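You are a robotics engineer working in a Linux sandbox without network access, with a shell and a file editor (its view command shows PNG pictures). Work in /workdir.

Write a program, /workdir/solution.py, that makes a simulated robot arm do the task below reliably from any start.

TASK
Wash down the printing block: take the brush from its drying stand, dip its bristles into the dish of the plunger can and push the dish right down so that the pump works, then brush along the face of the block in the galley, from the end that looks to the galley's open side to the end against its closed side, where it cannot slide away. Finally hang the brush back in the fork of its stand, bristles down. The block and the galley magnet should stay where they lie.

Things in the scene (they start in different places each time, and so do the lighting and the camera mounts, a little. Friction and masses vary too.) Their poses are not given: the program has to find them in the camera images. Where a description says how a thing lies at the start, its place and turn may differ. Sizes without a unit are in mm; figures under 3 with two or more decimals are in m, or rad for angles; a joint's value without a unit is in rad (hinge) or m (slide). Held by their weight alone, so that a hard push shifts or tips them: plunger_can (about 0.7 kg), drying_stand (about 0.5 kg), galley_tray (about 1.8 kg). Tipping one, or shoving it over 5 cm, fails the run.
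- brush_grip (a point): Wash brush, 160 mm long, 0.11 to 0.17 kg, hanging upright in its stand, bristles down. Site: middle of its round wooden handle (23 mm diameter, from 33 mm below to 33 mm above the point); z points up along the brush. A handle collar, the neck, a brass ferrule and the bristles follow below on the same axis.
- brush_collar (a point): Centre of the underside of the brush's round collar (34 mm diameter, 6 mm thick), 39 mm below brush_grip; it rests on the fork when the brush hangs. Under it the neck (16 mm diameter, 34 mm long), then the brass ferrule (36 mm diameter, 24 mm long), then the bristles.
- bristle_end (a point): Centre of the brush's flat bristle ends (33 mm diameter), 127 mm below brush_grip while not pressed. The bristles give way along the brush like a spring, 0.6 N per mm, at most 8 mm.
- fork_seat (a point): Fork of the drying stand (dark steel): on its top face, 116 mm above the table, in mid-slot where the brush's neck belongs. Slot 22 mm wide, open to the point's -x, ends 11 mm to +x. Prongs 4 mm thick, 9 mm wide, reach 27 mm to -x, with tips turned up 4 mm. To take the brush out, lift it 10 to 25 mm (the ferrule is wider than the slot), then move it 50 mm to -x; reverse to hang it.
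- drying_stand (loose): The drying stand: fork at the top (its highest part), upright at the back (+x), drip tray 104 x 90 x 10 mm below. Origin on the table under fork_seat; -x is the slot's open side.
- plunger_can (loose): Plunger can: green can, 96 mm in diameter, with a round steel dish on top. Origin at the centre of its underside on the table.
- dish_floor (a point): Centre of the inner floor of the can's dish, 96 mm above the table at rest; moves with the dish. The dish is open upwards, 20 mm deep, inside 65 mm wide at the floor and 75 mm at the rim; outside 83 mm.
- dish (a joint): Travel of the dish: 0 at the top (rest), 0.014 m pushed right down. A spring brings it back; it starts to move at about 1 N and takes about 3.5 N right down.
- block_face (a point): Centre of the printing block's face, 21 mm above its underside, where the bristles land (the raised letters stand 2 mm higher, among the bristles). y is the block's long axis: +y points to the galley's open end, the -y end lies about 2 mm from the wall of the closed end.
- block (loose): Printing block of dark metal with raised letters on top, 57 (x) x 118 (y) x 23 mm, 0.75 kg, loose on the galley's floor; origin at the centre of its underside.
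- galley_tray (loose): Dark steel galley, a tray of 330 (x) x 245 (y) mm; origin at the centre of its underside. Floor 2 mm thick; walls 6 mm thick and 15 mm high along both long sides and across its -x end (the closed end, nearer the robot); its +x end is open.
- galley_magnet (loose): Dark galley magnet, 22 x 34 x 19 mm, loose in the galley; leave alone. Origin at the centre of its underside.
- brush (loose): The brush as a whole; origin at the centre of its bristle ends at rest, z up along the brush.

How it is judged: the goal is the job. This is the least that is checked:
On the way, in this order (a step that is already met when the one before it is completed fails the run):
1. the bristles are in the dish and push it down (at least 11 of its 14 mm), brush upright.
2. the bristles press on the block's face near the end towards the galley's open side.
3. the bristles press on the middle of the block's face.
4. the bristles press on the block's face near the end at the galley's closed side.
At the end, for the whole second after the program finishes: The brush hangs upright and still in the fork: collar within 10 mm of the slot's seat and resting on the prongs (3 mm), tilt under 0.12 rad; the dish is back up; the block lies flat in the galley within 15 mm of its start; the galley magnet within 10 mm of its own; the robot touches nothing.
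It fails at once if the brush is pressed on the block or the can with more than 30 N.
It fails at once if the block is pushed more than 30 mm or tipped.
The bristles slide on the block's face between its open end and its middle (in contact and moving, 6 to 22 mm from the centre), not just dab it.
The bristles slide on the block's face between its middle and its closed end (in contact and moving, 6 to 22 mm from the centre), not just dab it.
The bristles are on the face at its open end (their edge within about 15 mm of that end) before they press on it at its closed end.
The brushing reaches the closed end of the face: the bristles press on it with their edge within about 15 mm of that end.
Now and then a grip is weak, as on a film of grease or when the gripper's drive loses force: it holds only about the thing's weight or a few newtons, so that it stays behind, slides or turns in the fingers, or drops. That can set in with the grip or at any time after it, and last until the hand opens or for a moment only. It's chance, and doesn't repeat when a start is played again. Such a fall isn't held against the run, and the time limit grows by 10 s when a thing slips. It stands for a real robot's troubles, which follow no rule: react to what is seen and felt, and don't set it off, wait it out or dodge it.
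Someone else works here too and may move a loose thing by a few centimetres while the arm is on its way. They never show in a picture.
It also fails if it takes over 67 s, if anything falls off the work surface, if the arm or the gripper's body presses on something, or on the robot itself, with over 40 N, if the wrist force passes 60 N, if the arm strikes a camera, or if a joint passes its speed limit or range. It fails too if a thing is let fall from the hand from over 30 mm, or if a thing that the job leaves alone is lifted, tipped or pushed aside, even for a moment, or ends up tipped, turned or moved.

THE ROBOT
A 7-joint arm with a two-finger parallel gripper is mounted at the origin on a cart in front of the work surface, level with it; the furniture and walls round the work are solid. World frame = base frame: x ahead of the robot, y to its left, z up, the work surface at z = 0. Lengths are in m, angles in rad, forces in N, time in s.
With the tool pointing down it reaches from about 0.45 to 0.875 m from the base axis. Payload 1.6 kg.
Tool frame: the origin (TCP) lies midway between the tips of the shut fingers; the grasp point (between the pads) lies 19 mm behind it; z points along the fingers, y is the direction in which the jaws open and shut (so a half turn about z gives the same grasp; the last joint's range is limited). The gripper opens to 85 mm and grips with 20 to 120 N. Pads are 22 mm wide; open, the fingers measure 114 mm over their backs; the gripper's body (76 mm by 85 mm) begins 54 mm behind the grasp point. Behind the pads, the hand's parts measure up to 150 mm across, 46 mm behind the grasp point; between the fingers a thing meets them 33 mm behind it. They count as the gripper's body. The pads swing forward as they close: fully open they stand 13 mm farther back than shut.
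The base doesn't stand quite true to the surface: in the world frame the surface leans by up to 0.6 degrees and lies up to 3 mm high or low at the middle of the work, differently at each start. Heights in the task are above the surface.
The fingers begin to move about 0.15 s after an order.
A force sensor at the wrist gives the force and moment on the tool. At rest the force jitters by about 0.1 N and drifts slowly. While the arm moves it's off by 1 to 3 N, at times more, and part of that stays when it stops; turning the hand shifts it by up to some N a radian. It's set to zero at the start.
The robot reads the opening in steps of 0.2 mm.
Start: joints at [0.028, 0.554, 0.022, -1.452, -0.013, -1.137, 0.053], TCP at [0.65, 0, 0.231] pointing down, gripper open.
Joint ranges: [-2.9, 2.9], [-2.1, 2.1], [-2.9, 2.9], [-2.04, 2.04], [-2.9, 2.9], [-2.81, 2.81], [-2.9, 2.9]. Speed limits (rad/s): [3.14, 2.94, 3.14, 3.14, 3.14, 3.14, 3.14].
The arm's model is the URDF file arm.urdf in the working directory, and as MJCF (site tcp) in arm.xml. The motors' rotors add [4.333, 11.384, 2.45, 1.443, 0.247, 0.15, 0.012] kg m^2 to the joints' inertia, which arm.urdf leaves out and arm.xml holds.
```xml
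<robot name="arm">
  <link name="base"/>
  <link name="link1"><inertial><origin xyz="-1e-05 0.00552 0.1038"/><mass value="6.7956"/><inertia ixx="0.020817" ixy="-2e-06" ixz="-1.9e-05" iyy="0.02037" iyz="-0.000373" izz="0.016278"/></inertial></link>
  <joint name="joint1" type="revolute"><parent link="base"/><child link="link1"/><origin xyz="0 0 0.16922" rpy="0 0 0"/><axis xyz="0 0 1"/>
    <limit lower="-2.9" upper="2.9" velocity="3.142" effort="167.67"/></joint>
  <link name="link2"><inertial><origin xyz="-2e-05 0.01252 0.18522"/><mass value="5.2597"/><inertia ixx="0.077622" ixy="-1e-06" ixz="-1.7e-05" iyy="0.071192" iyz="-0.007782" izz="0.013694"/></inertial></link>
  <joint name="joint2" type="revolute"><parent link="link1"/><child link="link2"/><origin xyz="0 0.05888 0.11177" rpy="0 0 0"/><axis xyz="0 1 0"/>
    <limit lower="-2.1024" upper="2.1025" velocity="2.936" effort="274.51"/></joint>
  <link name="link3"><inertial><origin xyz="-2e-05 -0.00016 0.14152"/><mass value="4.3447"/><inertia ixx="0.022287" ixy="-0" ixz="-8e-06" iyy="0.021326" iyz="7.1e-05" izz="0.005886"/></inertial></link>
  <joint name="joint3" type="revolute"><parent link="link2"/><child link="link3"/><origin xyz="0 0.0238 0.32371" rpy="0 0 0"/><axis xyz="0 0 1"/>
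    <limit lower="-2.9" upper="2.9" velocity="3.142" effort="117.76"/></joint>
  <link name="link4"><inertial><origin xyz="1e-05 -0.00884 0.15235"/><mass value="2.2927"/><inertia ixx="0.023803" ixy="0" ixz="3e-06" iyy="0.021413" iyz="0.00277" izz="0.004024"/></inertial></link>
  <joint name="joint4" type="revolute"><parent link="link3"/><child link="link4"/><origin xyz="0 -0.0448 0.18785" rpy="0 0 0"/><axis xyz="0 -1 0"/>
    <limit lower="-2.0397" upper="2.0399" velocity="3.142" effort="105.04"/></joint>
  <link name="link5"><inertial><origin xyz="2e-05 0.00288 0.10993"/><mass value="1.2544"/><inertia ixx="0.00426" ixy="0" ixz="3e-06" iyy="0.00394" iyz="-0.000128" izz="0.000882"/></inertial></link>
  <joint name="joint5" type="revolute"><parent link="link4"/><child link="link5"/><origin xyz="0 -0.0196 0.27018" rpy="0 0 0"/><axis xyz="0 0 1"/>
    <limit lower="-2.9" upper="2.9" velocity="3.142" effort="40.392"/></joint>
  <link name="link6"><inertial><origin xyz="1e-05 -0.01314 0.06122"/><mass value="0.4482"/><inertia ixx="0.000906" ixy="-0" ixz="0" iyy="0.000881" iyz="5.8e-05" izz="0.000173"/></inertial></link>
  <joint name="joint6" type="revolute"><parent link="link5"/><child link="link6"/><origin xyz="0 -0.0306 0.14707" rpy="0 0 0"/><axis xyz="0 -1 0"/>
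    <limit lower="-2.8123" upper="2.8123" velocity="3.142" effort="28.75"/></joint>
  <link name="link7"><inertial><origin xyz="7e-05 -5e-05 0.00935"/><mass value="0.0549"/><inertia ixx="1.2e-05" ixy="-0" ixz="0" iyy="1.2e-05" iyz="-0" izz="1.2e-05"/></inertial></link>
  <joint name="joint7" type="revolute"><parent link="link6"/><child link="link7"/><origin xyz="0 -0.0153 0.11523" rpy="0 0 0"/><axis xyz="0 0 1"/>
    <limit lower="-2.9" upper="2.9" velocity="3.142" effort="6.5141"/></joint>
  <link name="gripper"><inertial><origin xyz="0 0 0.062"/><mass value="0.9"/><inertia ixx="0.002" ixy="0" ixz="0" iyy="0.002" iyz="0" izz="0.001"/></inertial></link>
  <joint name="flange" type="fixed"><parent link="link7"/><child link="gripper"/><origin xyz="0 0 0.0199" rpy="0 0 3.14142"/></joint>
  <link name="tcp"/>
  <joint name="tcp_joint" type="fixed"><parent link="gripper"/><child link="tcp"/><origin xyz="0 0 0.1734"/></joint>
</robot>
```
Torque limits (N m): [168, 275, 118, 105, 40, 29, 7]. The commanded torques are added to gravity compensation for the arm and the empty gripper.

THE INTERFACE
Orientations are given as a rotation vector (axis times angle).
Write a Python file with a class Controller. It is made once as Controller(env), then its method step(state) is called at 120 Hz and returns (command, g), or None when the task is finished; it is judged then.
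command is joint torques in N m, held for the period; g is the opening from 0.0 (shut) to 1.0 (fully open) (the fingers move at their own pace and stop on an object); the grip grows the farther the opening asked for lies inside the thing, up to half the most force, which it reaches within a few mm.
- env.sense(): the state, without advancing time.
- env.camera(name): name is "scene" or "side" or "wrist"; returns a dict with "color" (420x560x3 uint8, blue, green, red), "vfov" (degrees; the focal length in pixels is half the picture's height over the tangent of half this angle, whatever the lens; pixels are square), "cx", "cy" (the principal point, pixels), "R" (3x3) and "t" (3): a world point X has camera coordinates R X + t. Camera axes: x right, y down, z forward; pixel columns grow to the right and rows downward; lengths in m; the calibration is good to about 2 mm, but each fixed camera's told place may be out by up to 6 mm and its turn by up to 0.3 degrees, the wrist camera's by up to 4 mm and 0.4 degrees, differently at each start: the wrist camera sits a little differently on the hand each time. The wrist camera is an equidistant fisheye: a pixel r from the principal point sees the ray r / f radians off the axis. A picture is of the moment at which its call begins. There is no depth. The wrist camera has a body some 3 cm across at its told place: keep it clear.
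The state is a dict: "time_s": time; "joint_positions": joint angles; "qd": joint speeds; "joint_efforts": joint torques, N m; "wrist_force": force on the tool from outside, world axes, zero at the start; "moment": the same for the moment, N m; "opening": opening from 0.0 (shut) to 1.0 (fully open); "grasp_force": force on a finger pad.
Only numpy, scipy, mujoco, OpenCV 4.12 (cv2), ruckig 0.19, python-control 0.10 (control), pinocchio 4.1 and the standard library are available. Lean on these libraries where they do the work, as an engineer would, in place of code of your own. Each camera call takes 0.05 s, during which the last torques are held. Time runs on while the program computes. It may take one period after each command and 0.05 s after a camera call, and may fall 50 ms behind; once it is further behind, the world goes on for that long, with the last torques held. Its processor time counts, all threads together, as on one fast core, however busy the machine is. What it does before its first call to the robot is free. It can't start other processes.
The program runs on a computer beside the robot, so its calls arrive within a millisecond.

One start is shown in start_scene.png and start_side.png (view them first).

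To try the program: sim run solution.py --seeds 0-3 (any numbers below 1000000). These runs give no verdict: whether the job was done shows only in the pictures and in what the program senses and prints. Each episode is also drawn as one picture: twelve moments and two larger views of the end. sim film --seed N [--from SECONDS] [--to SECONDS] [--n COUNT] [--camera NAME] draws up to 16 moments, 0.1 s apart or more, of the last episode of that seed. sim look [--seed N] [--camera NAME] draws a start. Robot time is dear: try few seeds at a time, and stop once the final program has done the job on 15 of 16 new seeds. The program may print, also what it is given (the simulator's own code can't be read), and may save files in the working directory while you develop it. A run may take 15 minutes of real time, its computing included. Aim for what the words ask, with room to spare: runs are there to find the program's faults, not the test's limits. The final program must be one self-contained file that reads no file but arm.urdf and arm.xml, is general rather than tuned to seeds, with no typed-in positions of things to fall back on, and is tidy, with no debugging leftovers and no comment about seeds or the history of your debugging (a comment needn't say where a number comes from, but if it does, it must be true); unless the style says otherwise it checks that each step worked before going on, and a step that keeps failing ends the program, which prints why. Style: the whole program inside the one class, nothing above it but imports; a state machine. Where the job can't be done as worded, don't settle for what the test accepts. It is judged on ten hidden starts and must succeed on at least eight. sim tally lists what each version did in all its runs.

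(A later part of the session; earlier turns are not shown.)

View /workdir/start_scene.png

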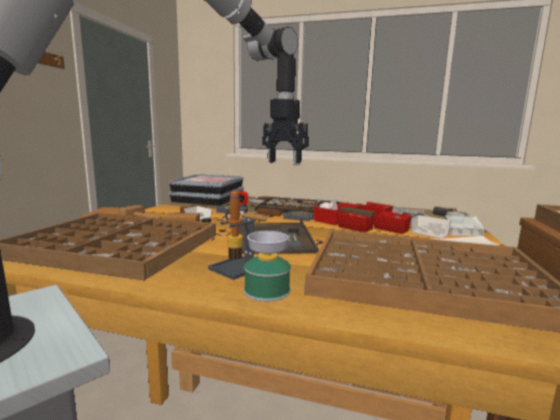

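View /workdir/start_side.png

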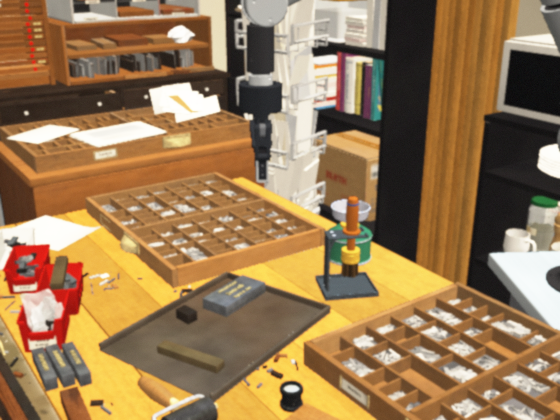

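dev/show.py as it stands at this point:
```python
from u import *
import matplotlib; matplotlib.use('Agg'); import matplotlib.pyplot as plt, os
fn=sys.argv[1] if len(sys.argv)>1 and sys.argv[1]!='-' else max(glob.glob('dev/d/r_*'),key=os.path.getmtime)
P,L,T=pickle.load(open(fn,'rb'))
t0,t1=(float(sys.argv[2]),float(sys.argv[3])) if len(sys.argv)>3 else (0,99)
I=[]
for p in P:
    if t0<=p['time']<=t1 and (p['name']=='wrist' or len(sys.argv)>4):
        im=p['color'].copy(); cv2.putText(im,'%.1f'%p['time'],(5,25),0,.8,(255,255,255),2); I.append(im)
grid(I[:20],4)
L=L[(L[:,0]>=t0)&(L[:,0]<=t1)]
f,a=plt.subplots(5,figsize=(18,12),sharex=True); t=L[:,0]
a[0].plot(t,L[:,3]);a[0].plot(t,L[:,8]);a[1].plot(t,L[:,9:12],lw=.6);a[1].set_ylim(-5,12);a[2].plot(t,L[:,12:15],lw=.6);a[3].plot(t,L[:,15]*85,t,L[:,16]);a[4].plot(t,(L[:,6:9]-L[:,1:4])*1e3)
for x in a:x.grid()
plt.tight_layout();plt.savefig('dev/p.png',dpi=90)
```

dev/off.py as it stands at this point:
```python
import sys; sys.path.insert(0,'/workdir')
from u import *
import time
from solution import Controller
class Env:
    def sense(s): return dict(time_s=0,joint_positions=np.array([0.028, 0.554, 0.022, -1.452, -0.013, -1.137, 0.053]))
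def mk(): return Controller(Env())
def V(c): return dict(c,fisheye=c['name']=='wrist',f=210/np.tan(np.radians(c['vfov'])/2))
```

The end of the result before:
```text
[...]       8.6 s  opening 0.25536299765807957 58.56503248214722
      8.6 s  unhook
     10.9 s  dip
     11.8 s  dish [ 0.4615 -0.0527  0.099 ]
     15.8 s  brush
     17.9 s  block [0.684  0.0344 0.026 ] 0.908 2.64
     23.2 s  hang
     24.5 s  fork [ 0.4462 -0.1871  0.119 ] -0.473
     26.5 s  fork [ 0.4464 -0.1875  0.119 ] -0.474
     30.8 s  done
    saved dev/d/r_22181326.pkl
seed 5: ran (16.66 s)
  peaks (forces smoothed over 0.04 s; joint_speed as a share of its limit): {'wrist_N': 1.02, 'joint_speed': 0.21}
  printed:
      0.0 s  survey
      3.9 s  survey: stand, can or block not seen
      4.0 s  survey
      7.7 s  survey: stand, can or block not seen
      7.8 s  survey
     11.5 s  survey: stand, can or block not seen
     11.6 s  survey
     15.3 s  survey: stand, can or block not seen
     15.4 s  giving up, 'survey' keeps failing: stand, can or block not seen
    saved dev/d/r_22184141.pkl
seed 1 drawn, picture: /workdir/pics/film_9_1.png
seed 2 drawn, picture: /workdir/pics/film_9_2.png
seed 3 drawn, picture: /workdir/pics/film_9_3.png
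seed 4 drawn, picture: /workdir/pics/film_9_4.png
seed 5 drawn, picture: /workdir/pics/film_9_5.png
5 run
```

```bash
cd /workdir && python dev/show.py dev/d/r_22184141.pkl 0 4
```

View /workdir/dev/m.png

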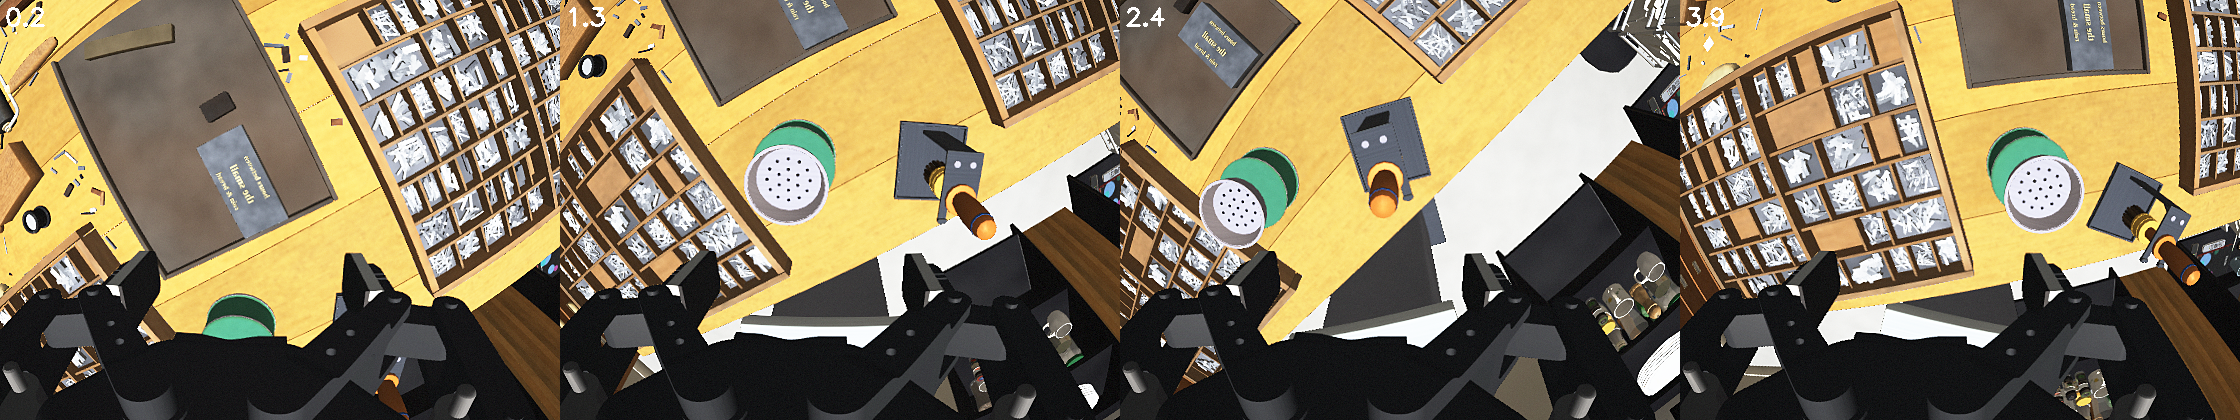

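```bash
cd /workdir && cat > dev/t2.py <<'E'
from off import *
I=[]
for fn in sorted(glob.glob('dev/d/r_*')):
    P,L,T=pickle.load(open(fn,'rb')); P=[p for p in P if p['name']=='wrist']
    for p in ([P[1],P[-7]] if len(P)>17 else [P[1],P[2]]):
        im=p['color']; b,g,r=cv2.split(cv2.GaussianBlur(im,(3,3),0).astype('f4'))
        h=(r-g)/(np.abs(r-b)+1); s=(r-b)/(r+10)
        o=np.zeros_like(im); o[...,2]=255*np.clip(1-np.abs(h-.65)/.15,0,1)*(s>.5); o[...,0]=255*np.clip((b-r)/(b+20)*2,0,1); o[...,1]=120*((h<.35)&(s>.5))
        I+= [im[:,100:460],o[:,100:460]]
grid(I,6)
p=pickle.load(open('dev/d/r_22173096.pkl','rb'))[0]; p=[x for x in p if x['name']=='wrist'][13]
im=p['color'][80:380,180:330]; im=cv2.resize(im,None,fx=4,fy=4,interpolation=cv2.INTER_CUBIC)
o=p['hand'][0]-[0,0,.134]
for z,r in [(0,16.5),(30,16.5),(30,18),(54,18),(54,8),(88,17),(94,17),(94,11.5),(146,11.5),(160,11.5)]:
    a=np.linspace(0,6.283,40); uv=(Controller.project(p,o+np.c_[r*np.cos(a),r*np.sin(a),z+0*a]/1e3)-[180,80]+.5)*4
    cv2.polylines(im,[uv.astype('i4')],1,(0,255,0))
cv2.imwrite('dev/p.png',im)
E
python dev/t2.py
```

View /workdir/dev/m.png

View /workdir/dev/p.png

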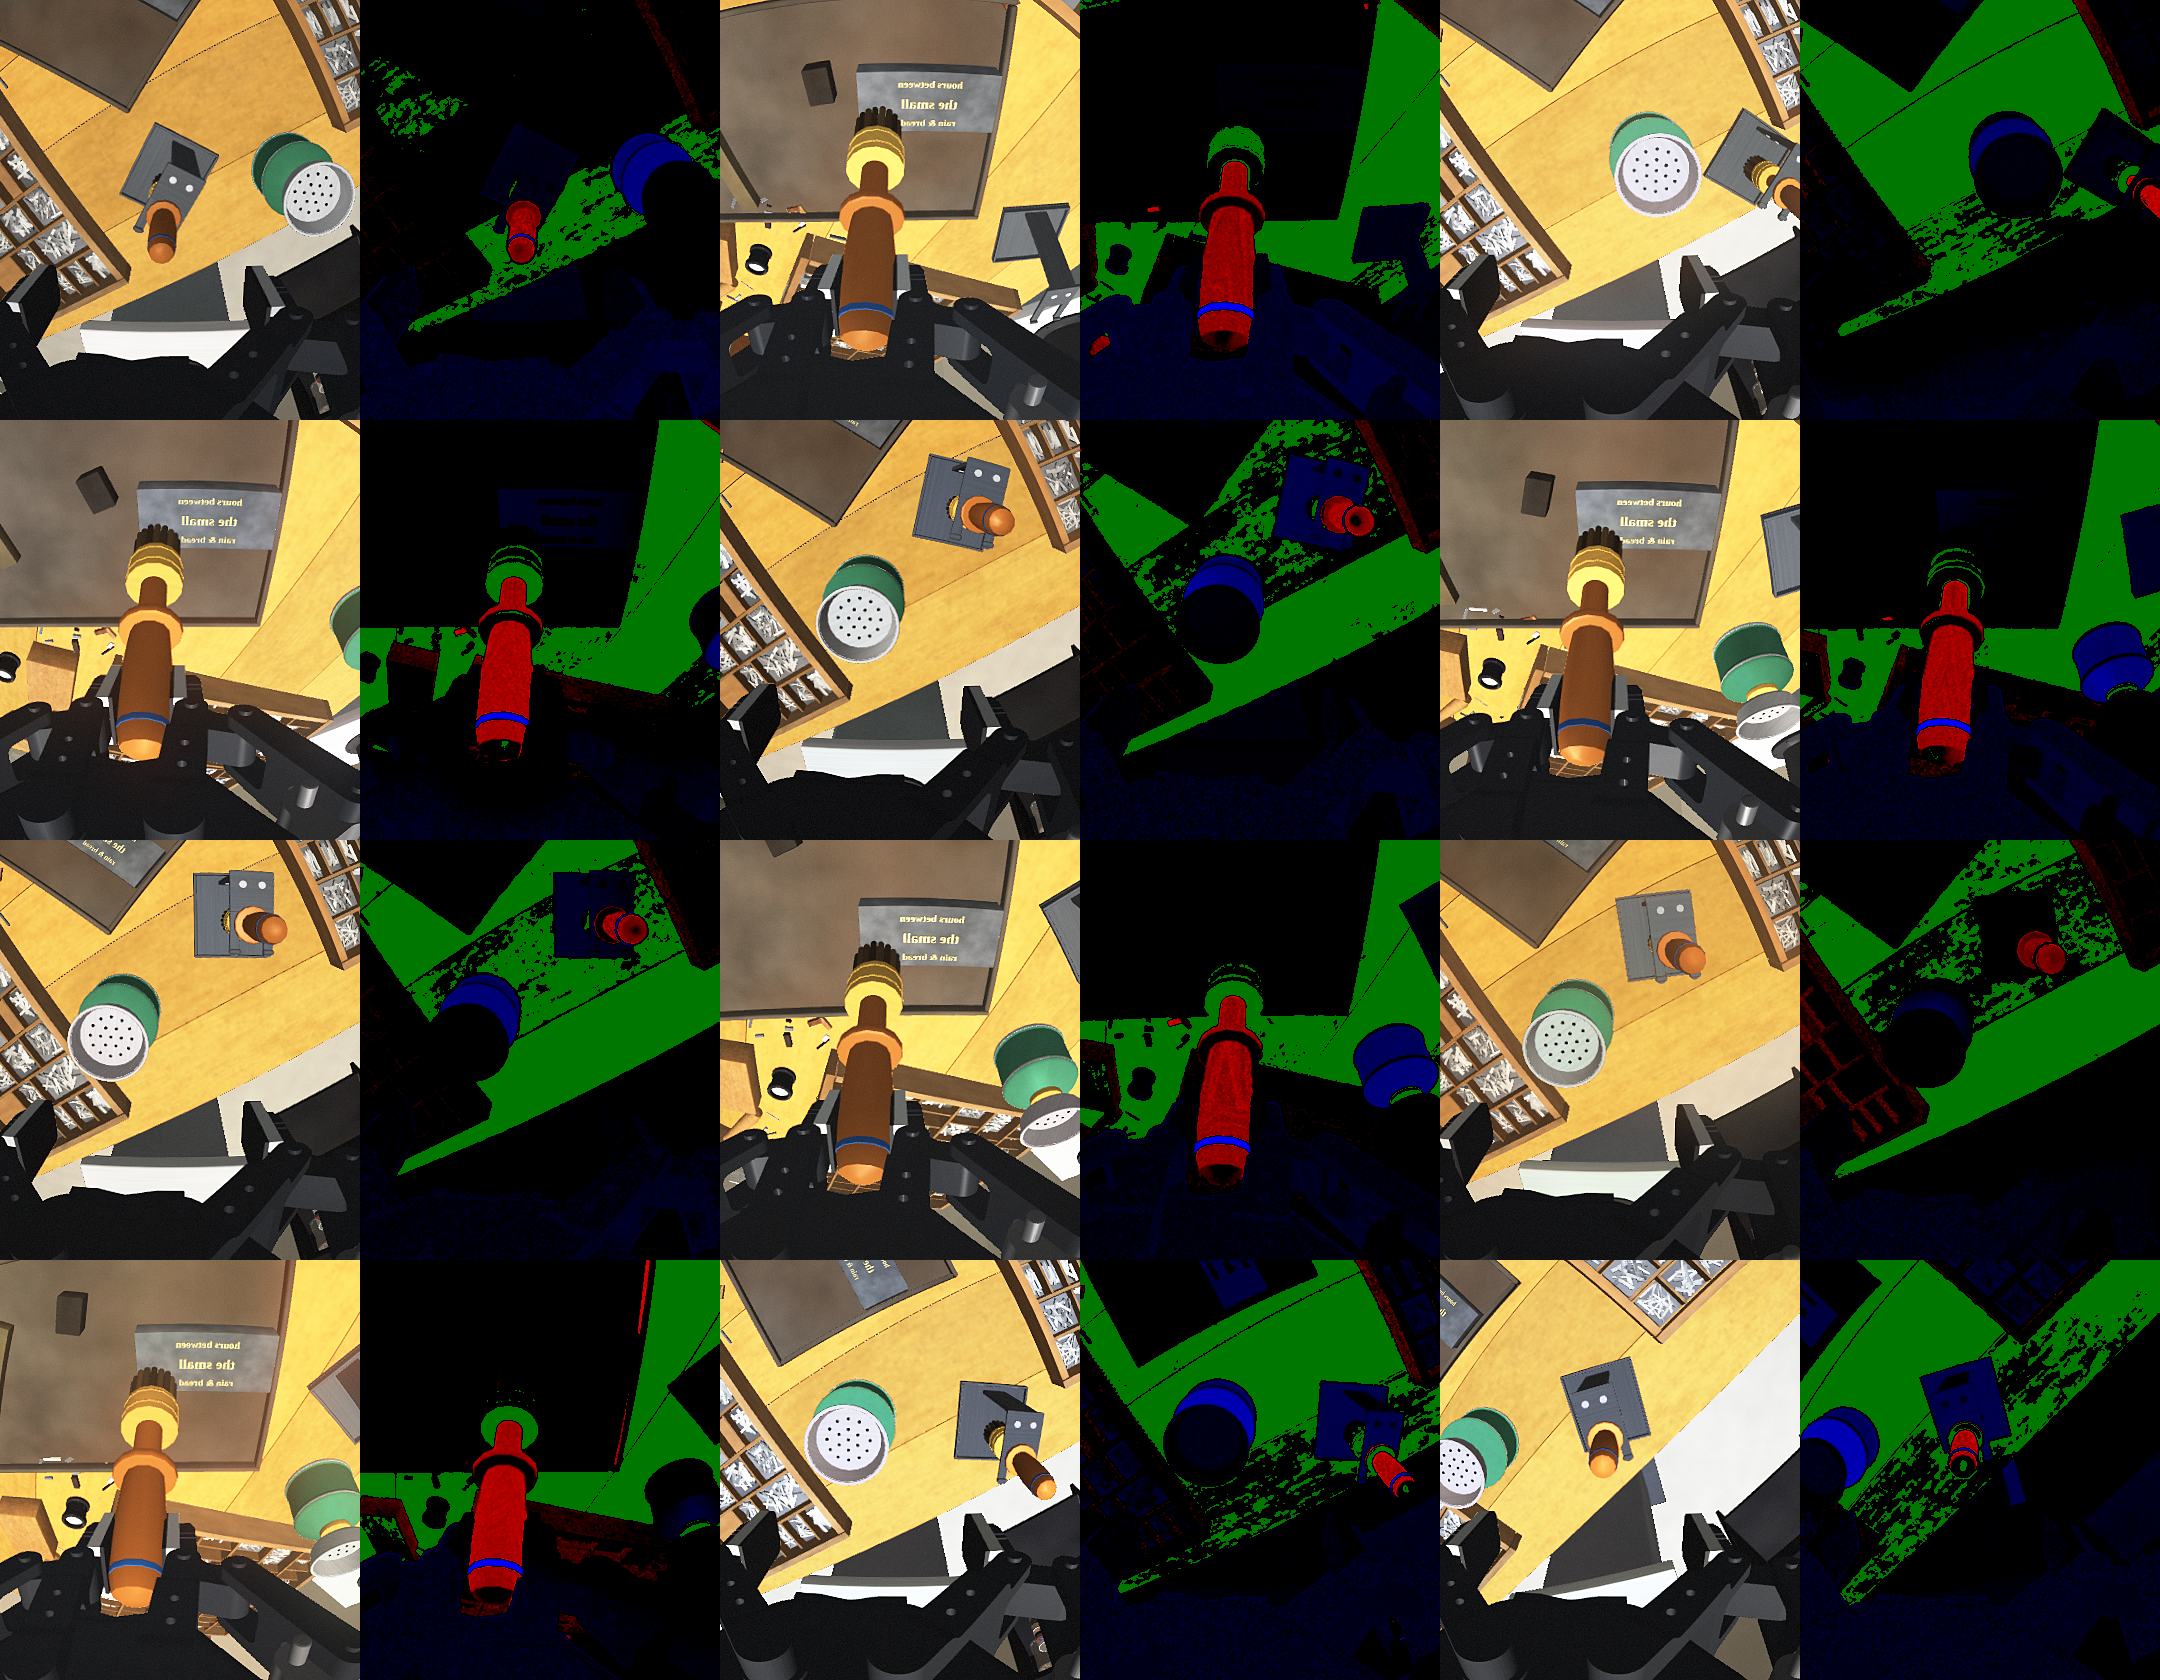

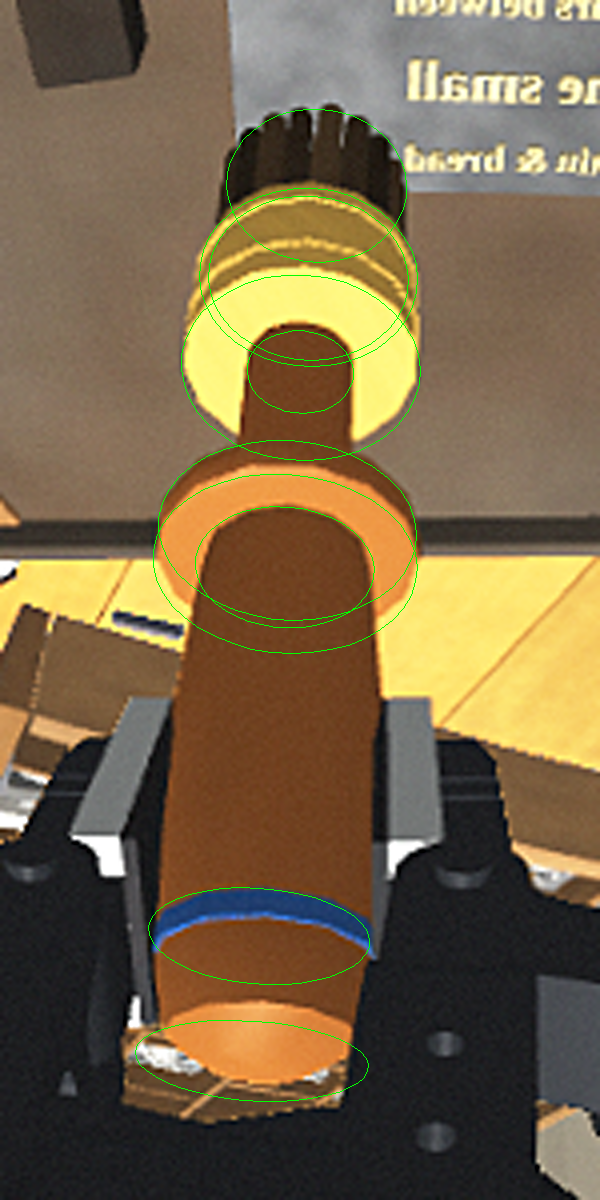

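```bash
cd /workdir && cat > dev/bf.py <<'E'
from off import *
class B(Controller):
    @staticmethod
    def brush_probes():
        def arc(z, r, spread=(-50, -25, 0, 25, 50)):
            return [(r * np.cos(a), r * np.sin(a), z) for a in np.radians(spread)]
        edges, steps = [], []
        for heights, radius in (((8, 20), 16.5), ((34, 42, 50), 18), ((59, 66, 73), 8), ((90, 92), 17), ((100, 108, 116, 124, 132, 140), 11.3), ((153,), 10.8)):
            for z in heights:
                for side in (-1, 1):
                    edges.append((0, side * radius, z)); steps.append((0, side, 0))
        for z, radius in ((0, 15.5), (29.5, 18), (54, 18), (54, 8), (88, 17), (94, 17), (146.5, 11.5), (149.5, 11.5)):
            edges += arc(z, radius); steps += [(0, 0, 1)] * 5
        three=(-45,0,45)
        patches = [sum((arc(z, r, three) for z, r in ((64, 8), (72, 8), (102, 11), (112, 11), (122, 11), (132, 11), (141, 11), (154, 11))), []),
                   arc(148, 11.5), arc(34, 18, three) + arc(42, 18, three) + arc(50, 18, three), arc(8, 16, three) + arc(22, 16, three)]
        return np.array(edges) / 1000, np.array(steps) / 1000, [np.array(p) / 1000 for p in patches]

    def brush_scorer(self, view):
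        edges, steps, patches = self.brush_probes()
        image = view["color"].astype(np.float32)
        b, g, r = cv2.split(cv2.GaussianBlur(image,(3,3),0))
        hue, vivid = (r - g) / (np.abs(r - b) + 1), np.clip((r - b) / (r + 10) * 5 - 1.5, 0, 1)
        lit = np.clip((r - 240) / 15, 0, 1)
        likeness = np.dstack([vivid * np.clip((hue - 0.47 + 0.15 * lit) * 10, 0, 1) * (hue < 0.8), np.clip(3 * (b - r) / (b + 20) - 0.2, 0, 1)*(b>g),
                              vivid * np.clip((0.42 - hue) * 10, 0, 1), np.clip((110 - r) / 50, 0, 1)])
        kinds = np.concatenate([[k] * len(p) for k, p in enumerate(patches)])
        weights = np.concatenate([[w / len(p)] * len(p) for w, p in zip((0.4, 0.2, 0.2, 0.2), patches)])
        eye = -view["R"].T @ view["t"]
        n = len(edges)
        def score(grips, axes, gap):
            toward = eye - grips
            toward -= axes * (toward * axes).sum(1, keepdims=True)
            toward /= np.linalg.norm(toward, axis=1, keepdims=True)
            probes = np.vstack([edges - gap * steps, edges + gap * steps, *patches]) - self.GRIP * self.UP
            points = grips[:, None] + probes @ np.stack([toward, np.cross(axes, toward), axes], 1)
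            pixels = self.project(view, points).astype(np.float32)
            colours = cv2.remap(image, pixels[:, :2 * n], None, cv2.INTER_LINEAR)
            contrast = np.abs(colours[:, :n] - colours[:, n:]).sum(2) / (colours[:, :n] + colours[:, n:] + 40).sum(2)
            alike = cv2.remap(likeness, pixels[:, 2 * n:], None, cv2.INTER_LINEAR)[:, np.arange(len(kinds)), kinds]
            return 0.5 * np.tanh(contrast / 0.2).mean(1) + 0.5 * alike @ weights
        return score
    def climb(self, score, starts, spread, rounds=14):
        rng=np.random.default_rng(0)
        pool = starts
        for gap in np.geomspace(2.5, 0.6, rounds):
            values = score(pool, gap)
            order = np.argsort(-values)[:16]
            elite = pool[order]
            a,b,c=rng.integers(len(elite),size=(3,120))
            pool = np.vstack([elite, elite[a//2] + 0.7*(elite[b] - elite[c]) + rng.normal(size=(120, len(spread))) * spread * (gap/2.5)**2])
        return elite[0], values[order[0]]
    def fit_held(self,view,wide):
        point,turn=view['hand']; az,lean,_=Rotation.from_matrix(turn@self.DOWN).as_euler('ZYX')
        sc=self.brush_scorer(view)
        def score(x,gap):
            ang=lean-x[:,0]
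            fw=self.heading(az); sd=self.heading(az+np.pi/2)
            axes=np.outer(np.sin(ang),fw)+np.outer(np.cos(ang),self.UP)
            front=np.cross(sd,axes)
            return sc(point+x[:,1:2]*front+x[:,2:3]*sd-(x[:,3:4]-self.GRIP)*axes,axes,gap)
        rng=np.random.default_rng(1)
        st=np.array([.52,0,0,.134])+np.vstack([np.zeros(4),rng.uniform(-1,1,(wide,4))*[.5,.008,.001,.025]])
        if wide>300: st=st[1:]
        return self.climb(score,st,np.array([.03,.002,.0005,.002]))
from scipy.spatial.transform import Rotation
if __name__=='__main__':
  C=B(Env())
  for fn in sorted(glob.glob('dev/d/r_*')):
    P,L,T=pickle.load(open(fn,'rb')); P=[p for p in P if p['name']=='wrist' and 'hold' in p['mem']]
    print(fn)
    for p in P[:-1]:
        t=time.time(); x,s=C.fit_held(p,600); print('%.1f'%p['time'],(x*[57.3,1e3,1e3,1e3]).round(1),'%.2f %.3f'%(s,time.time()-t))
E
OMP_NUM_THREADS=1 python dev/bf.py
```

```text
dev/d/r_22173096.pkl
9.2 [ 31.1   1.5  -0.7 133.8] 0.56 0.041
10.1 [ 42.9 -15.1   0.2 141.4] 0.57 0.036
11.3 [ 30.4   0.2  -0.3 134.5] 0.83 0.036
13.6 [ 30.1   1.2  -0.1 133.8] 0.84 0.036
14.3 [ 30.1   1.1  -0.2 134. ] 0.85 0.037
17.8 [ 30.3   1.1  -0.2 133.9] 0.79 0.036
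20.9 [ 30.2   0.9  -0.1 134.1] 0.84 0.036
21.6 [ 29.9   1.7  -0.5 133.7] 0.85 0.037
24.3 [ 30.1   1.2  -0.1 133.9] 0.81 0.037
26.6 [ 30.1   1.2  -0.2 133.9] 0.82 0.036
29.3 [ 30.4   0.9  -0.2 134.1] 0.84 0.036
30.5 [ 30.2   0.6  -0.3 134.3] 0.83 0.036
33.5 [ 31.7  -1.1  -0.1 135.4] 0.57 0.036
dev/d/r_22181326.pkl
8.6 [ 32.3  -3.9   0.5 138. ] 0.55 0.035
9.2 [ 28.5   2.2  -0.1 133.4] 0.54 0.036
10.1 [ 29.9   0.4   0.4 135.2] 0.72 0.034
11.8 [ 29.4   1.    0.2 134.7] 0.77 0.036
15.1 [ 28.3   3.2  -0.2 133. ] 0.71 0.034
17.9 [ 29.7   0.4   0.2 135.2] 0.79 0.035
20.4 [ 29.    1.7  -0.  134.3] 0.78 0.035
22.3 [ 29.    1.8   0.  134.1] 0.76 0.035
24.5 [ 29.8   0.    0.4 135.3] 0.78 0.034
26.5 [ 29.8  -0.    0.  135.3] 0.70 0.035
28.9 [ 33.3  -3.8   0.7 138.2] 0.55 0.033
dev/d/r_22181422.pkl
8.6 [ 31.7  -1.6   0.6 136.5] 0.57 0.032
9.2 [ 43.2 -17.7   1.5 143.4] 0.54 0.032
10.1 [ 30.1  -0.5   0.5 135.9] 0.75 0.031
11.8 [ 30.5  -1.3   0.7 136.5] 0.82 0.031
15.1 [ 30.2  -0.    0.5 135.5] 0.76 0.031
17.9 [ 29.8   0.7   0.4 135. ] 0.82 0.031
20.1 [ 29.6   0.9   0.4 134.9] 0.79 0.031
22.1 [ 28.9   2.6   0.3 133.7] 0.79 0.032
23.9 [ 30.1  -0.2   0.6 135.7] 0.82 0.031
25.9 [ 29.9   0.1   0.4 135.5] 0.73 0.031
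28.4 [ 31.6  -2.6   0.8 137. ] 0.56 0.031
dev/d/r_22181507.pkl
8.7 [ 31.    1.   -0.2 134.2] 0.57 0.032
9.3 [ 36.9  -6.1   0.6 138.9] 0.53 0.032
10.3 [ 30.5   0.6   0.1 134.7] 0.76 0.032
12.1 [ 30.9  -0.2   0.2 135.3] 0.83 0.031
15.4 [ 29.4   2.3  -0.1 133.4] 0.76 0.031
18.1 [ 30.7   0.1  -0.  135. ] 0.80 0.031
20.3 [ 29.5   2.4  -0.1 133.3] 0.80 0.032
22.2 [ 29.7   2.   -0.1 133.7] 0.82 0.031
24.2 [ 30.6   0.3   0.  134.9] 0.80 0.031
26.2 [ 30.8  -0.2   0.1 135.2] 0.74 0.031
28.8 [ 33.   -2.6   0.4 136.8] 0.57 0.032
dev/d/r_22181644.pkl
8.9 [ 30.7  -1.1   0.5 135.7] 0.49 0.032
9.5 [ 28.8   0.4   0.5 134.3] 0.53 0.031
10.5 [ 29.8  -0.2   0.5 135.3] 0.60 0.031
12.2 [ 29.7  -0.1   0.4 135.2] 0.64 0.031
12.6 [ 29.6   0.4   0.4 134.7] 0.64 0.032
15.7 [ 31.   -2.2   0.6 136.3] 0.61 0.031
18.5 [ 29.5   0.6   0.5 134.7] 0.65 0.031
18.9 [ 29.6   0.1   0.4 135. ] 0.65 0.032
21.3 [ 29.    1.6   0.2 134.2] 0.64 0.031
23.1 [ 28.8   2.    0.2 133.4] 0.63 0.031
25.2 [ 29.8  -0.2   0.6 135.1] 0.63 0.031
27.3 [ 30.3  -1.    0.5 135.8] 0.60 0.031
29.9 [ 31.5  -2.1   0.6 136.4] 0.49 0.032
dev/d/r_22184141.pkl
```

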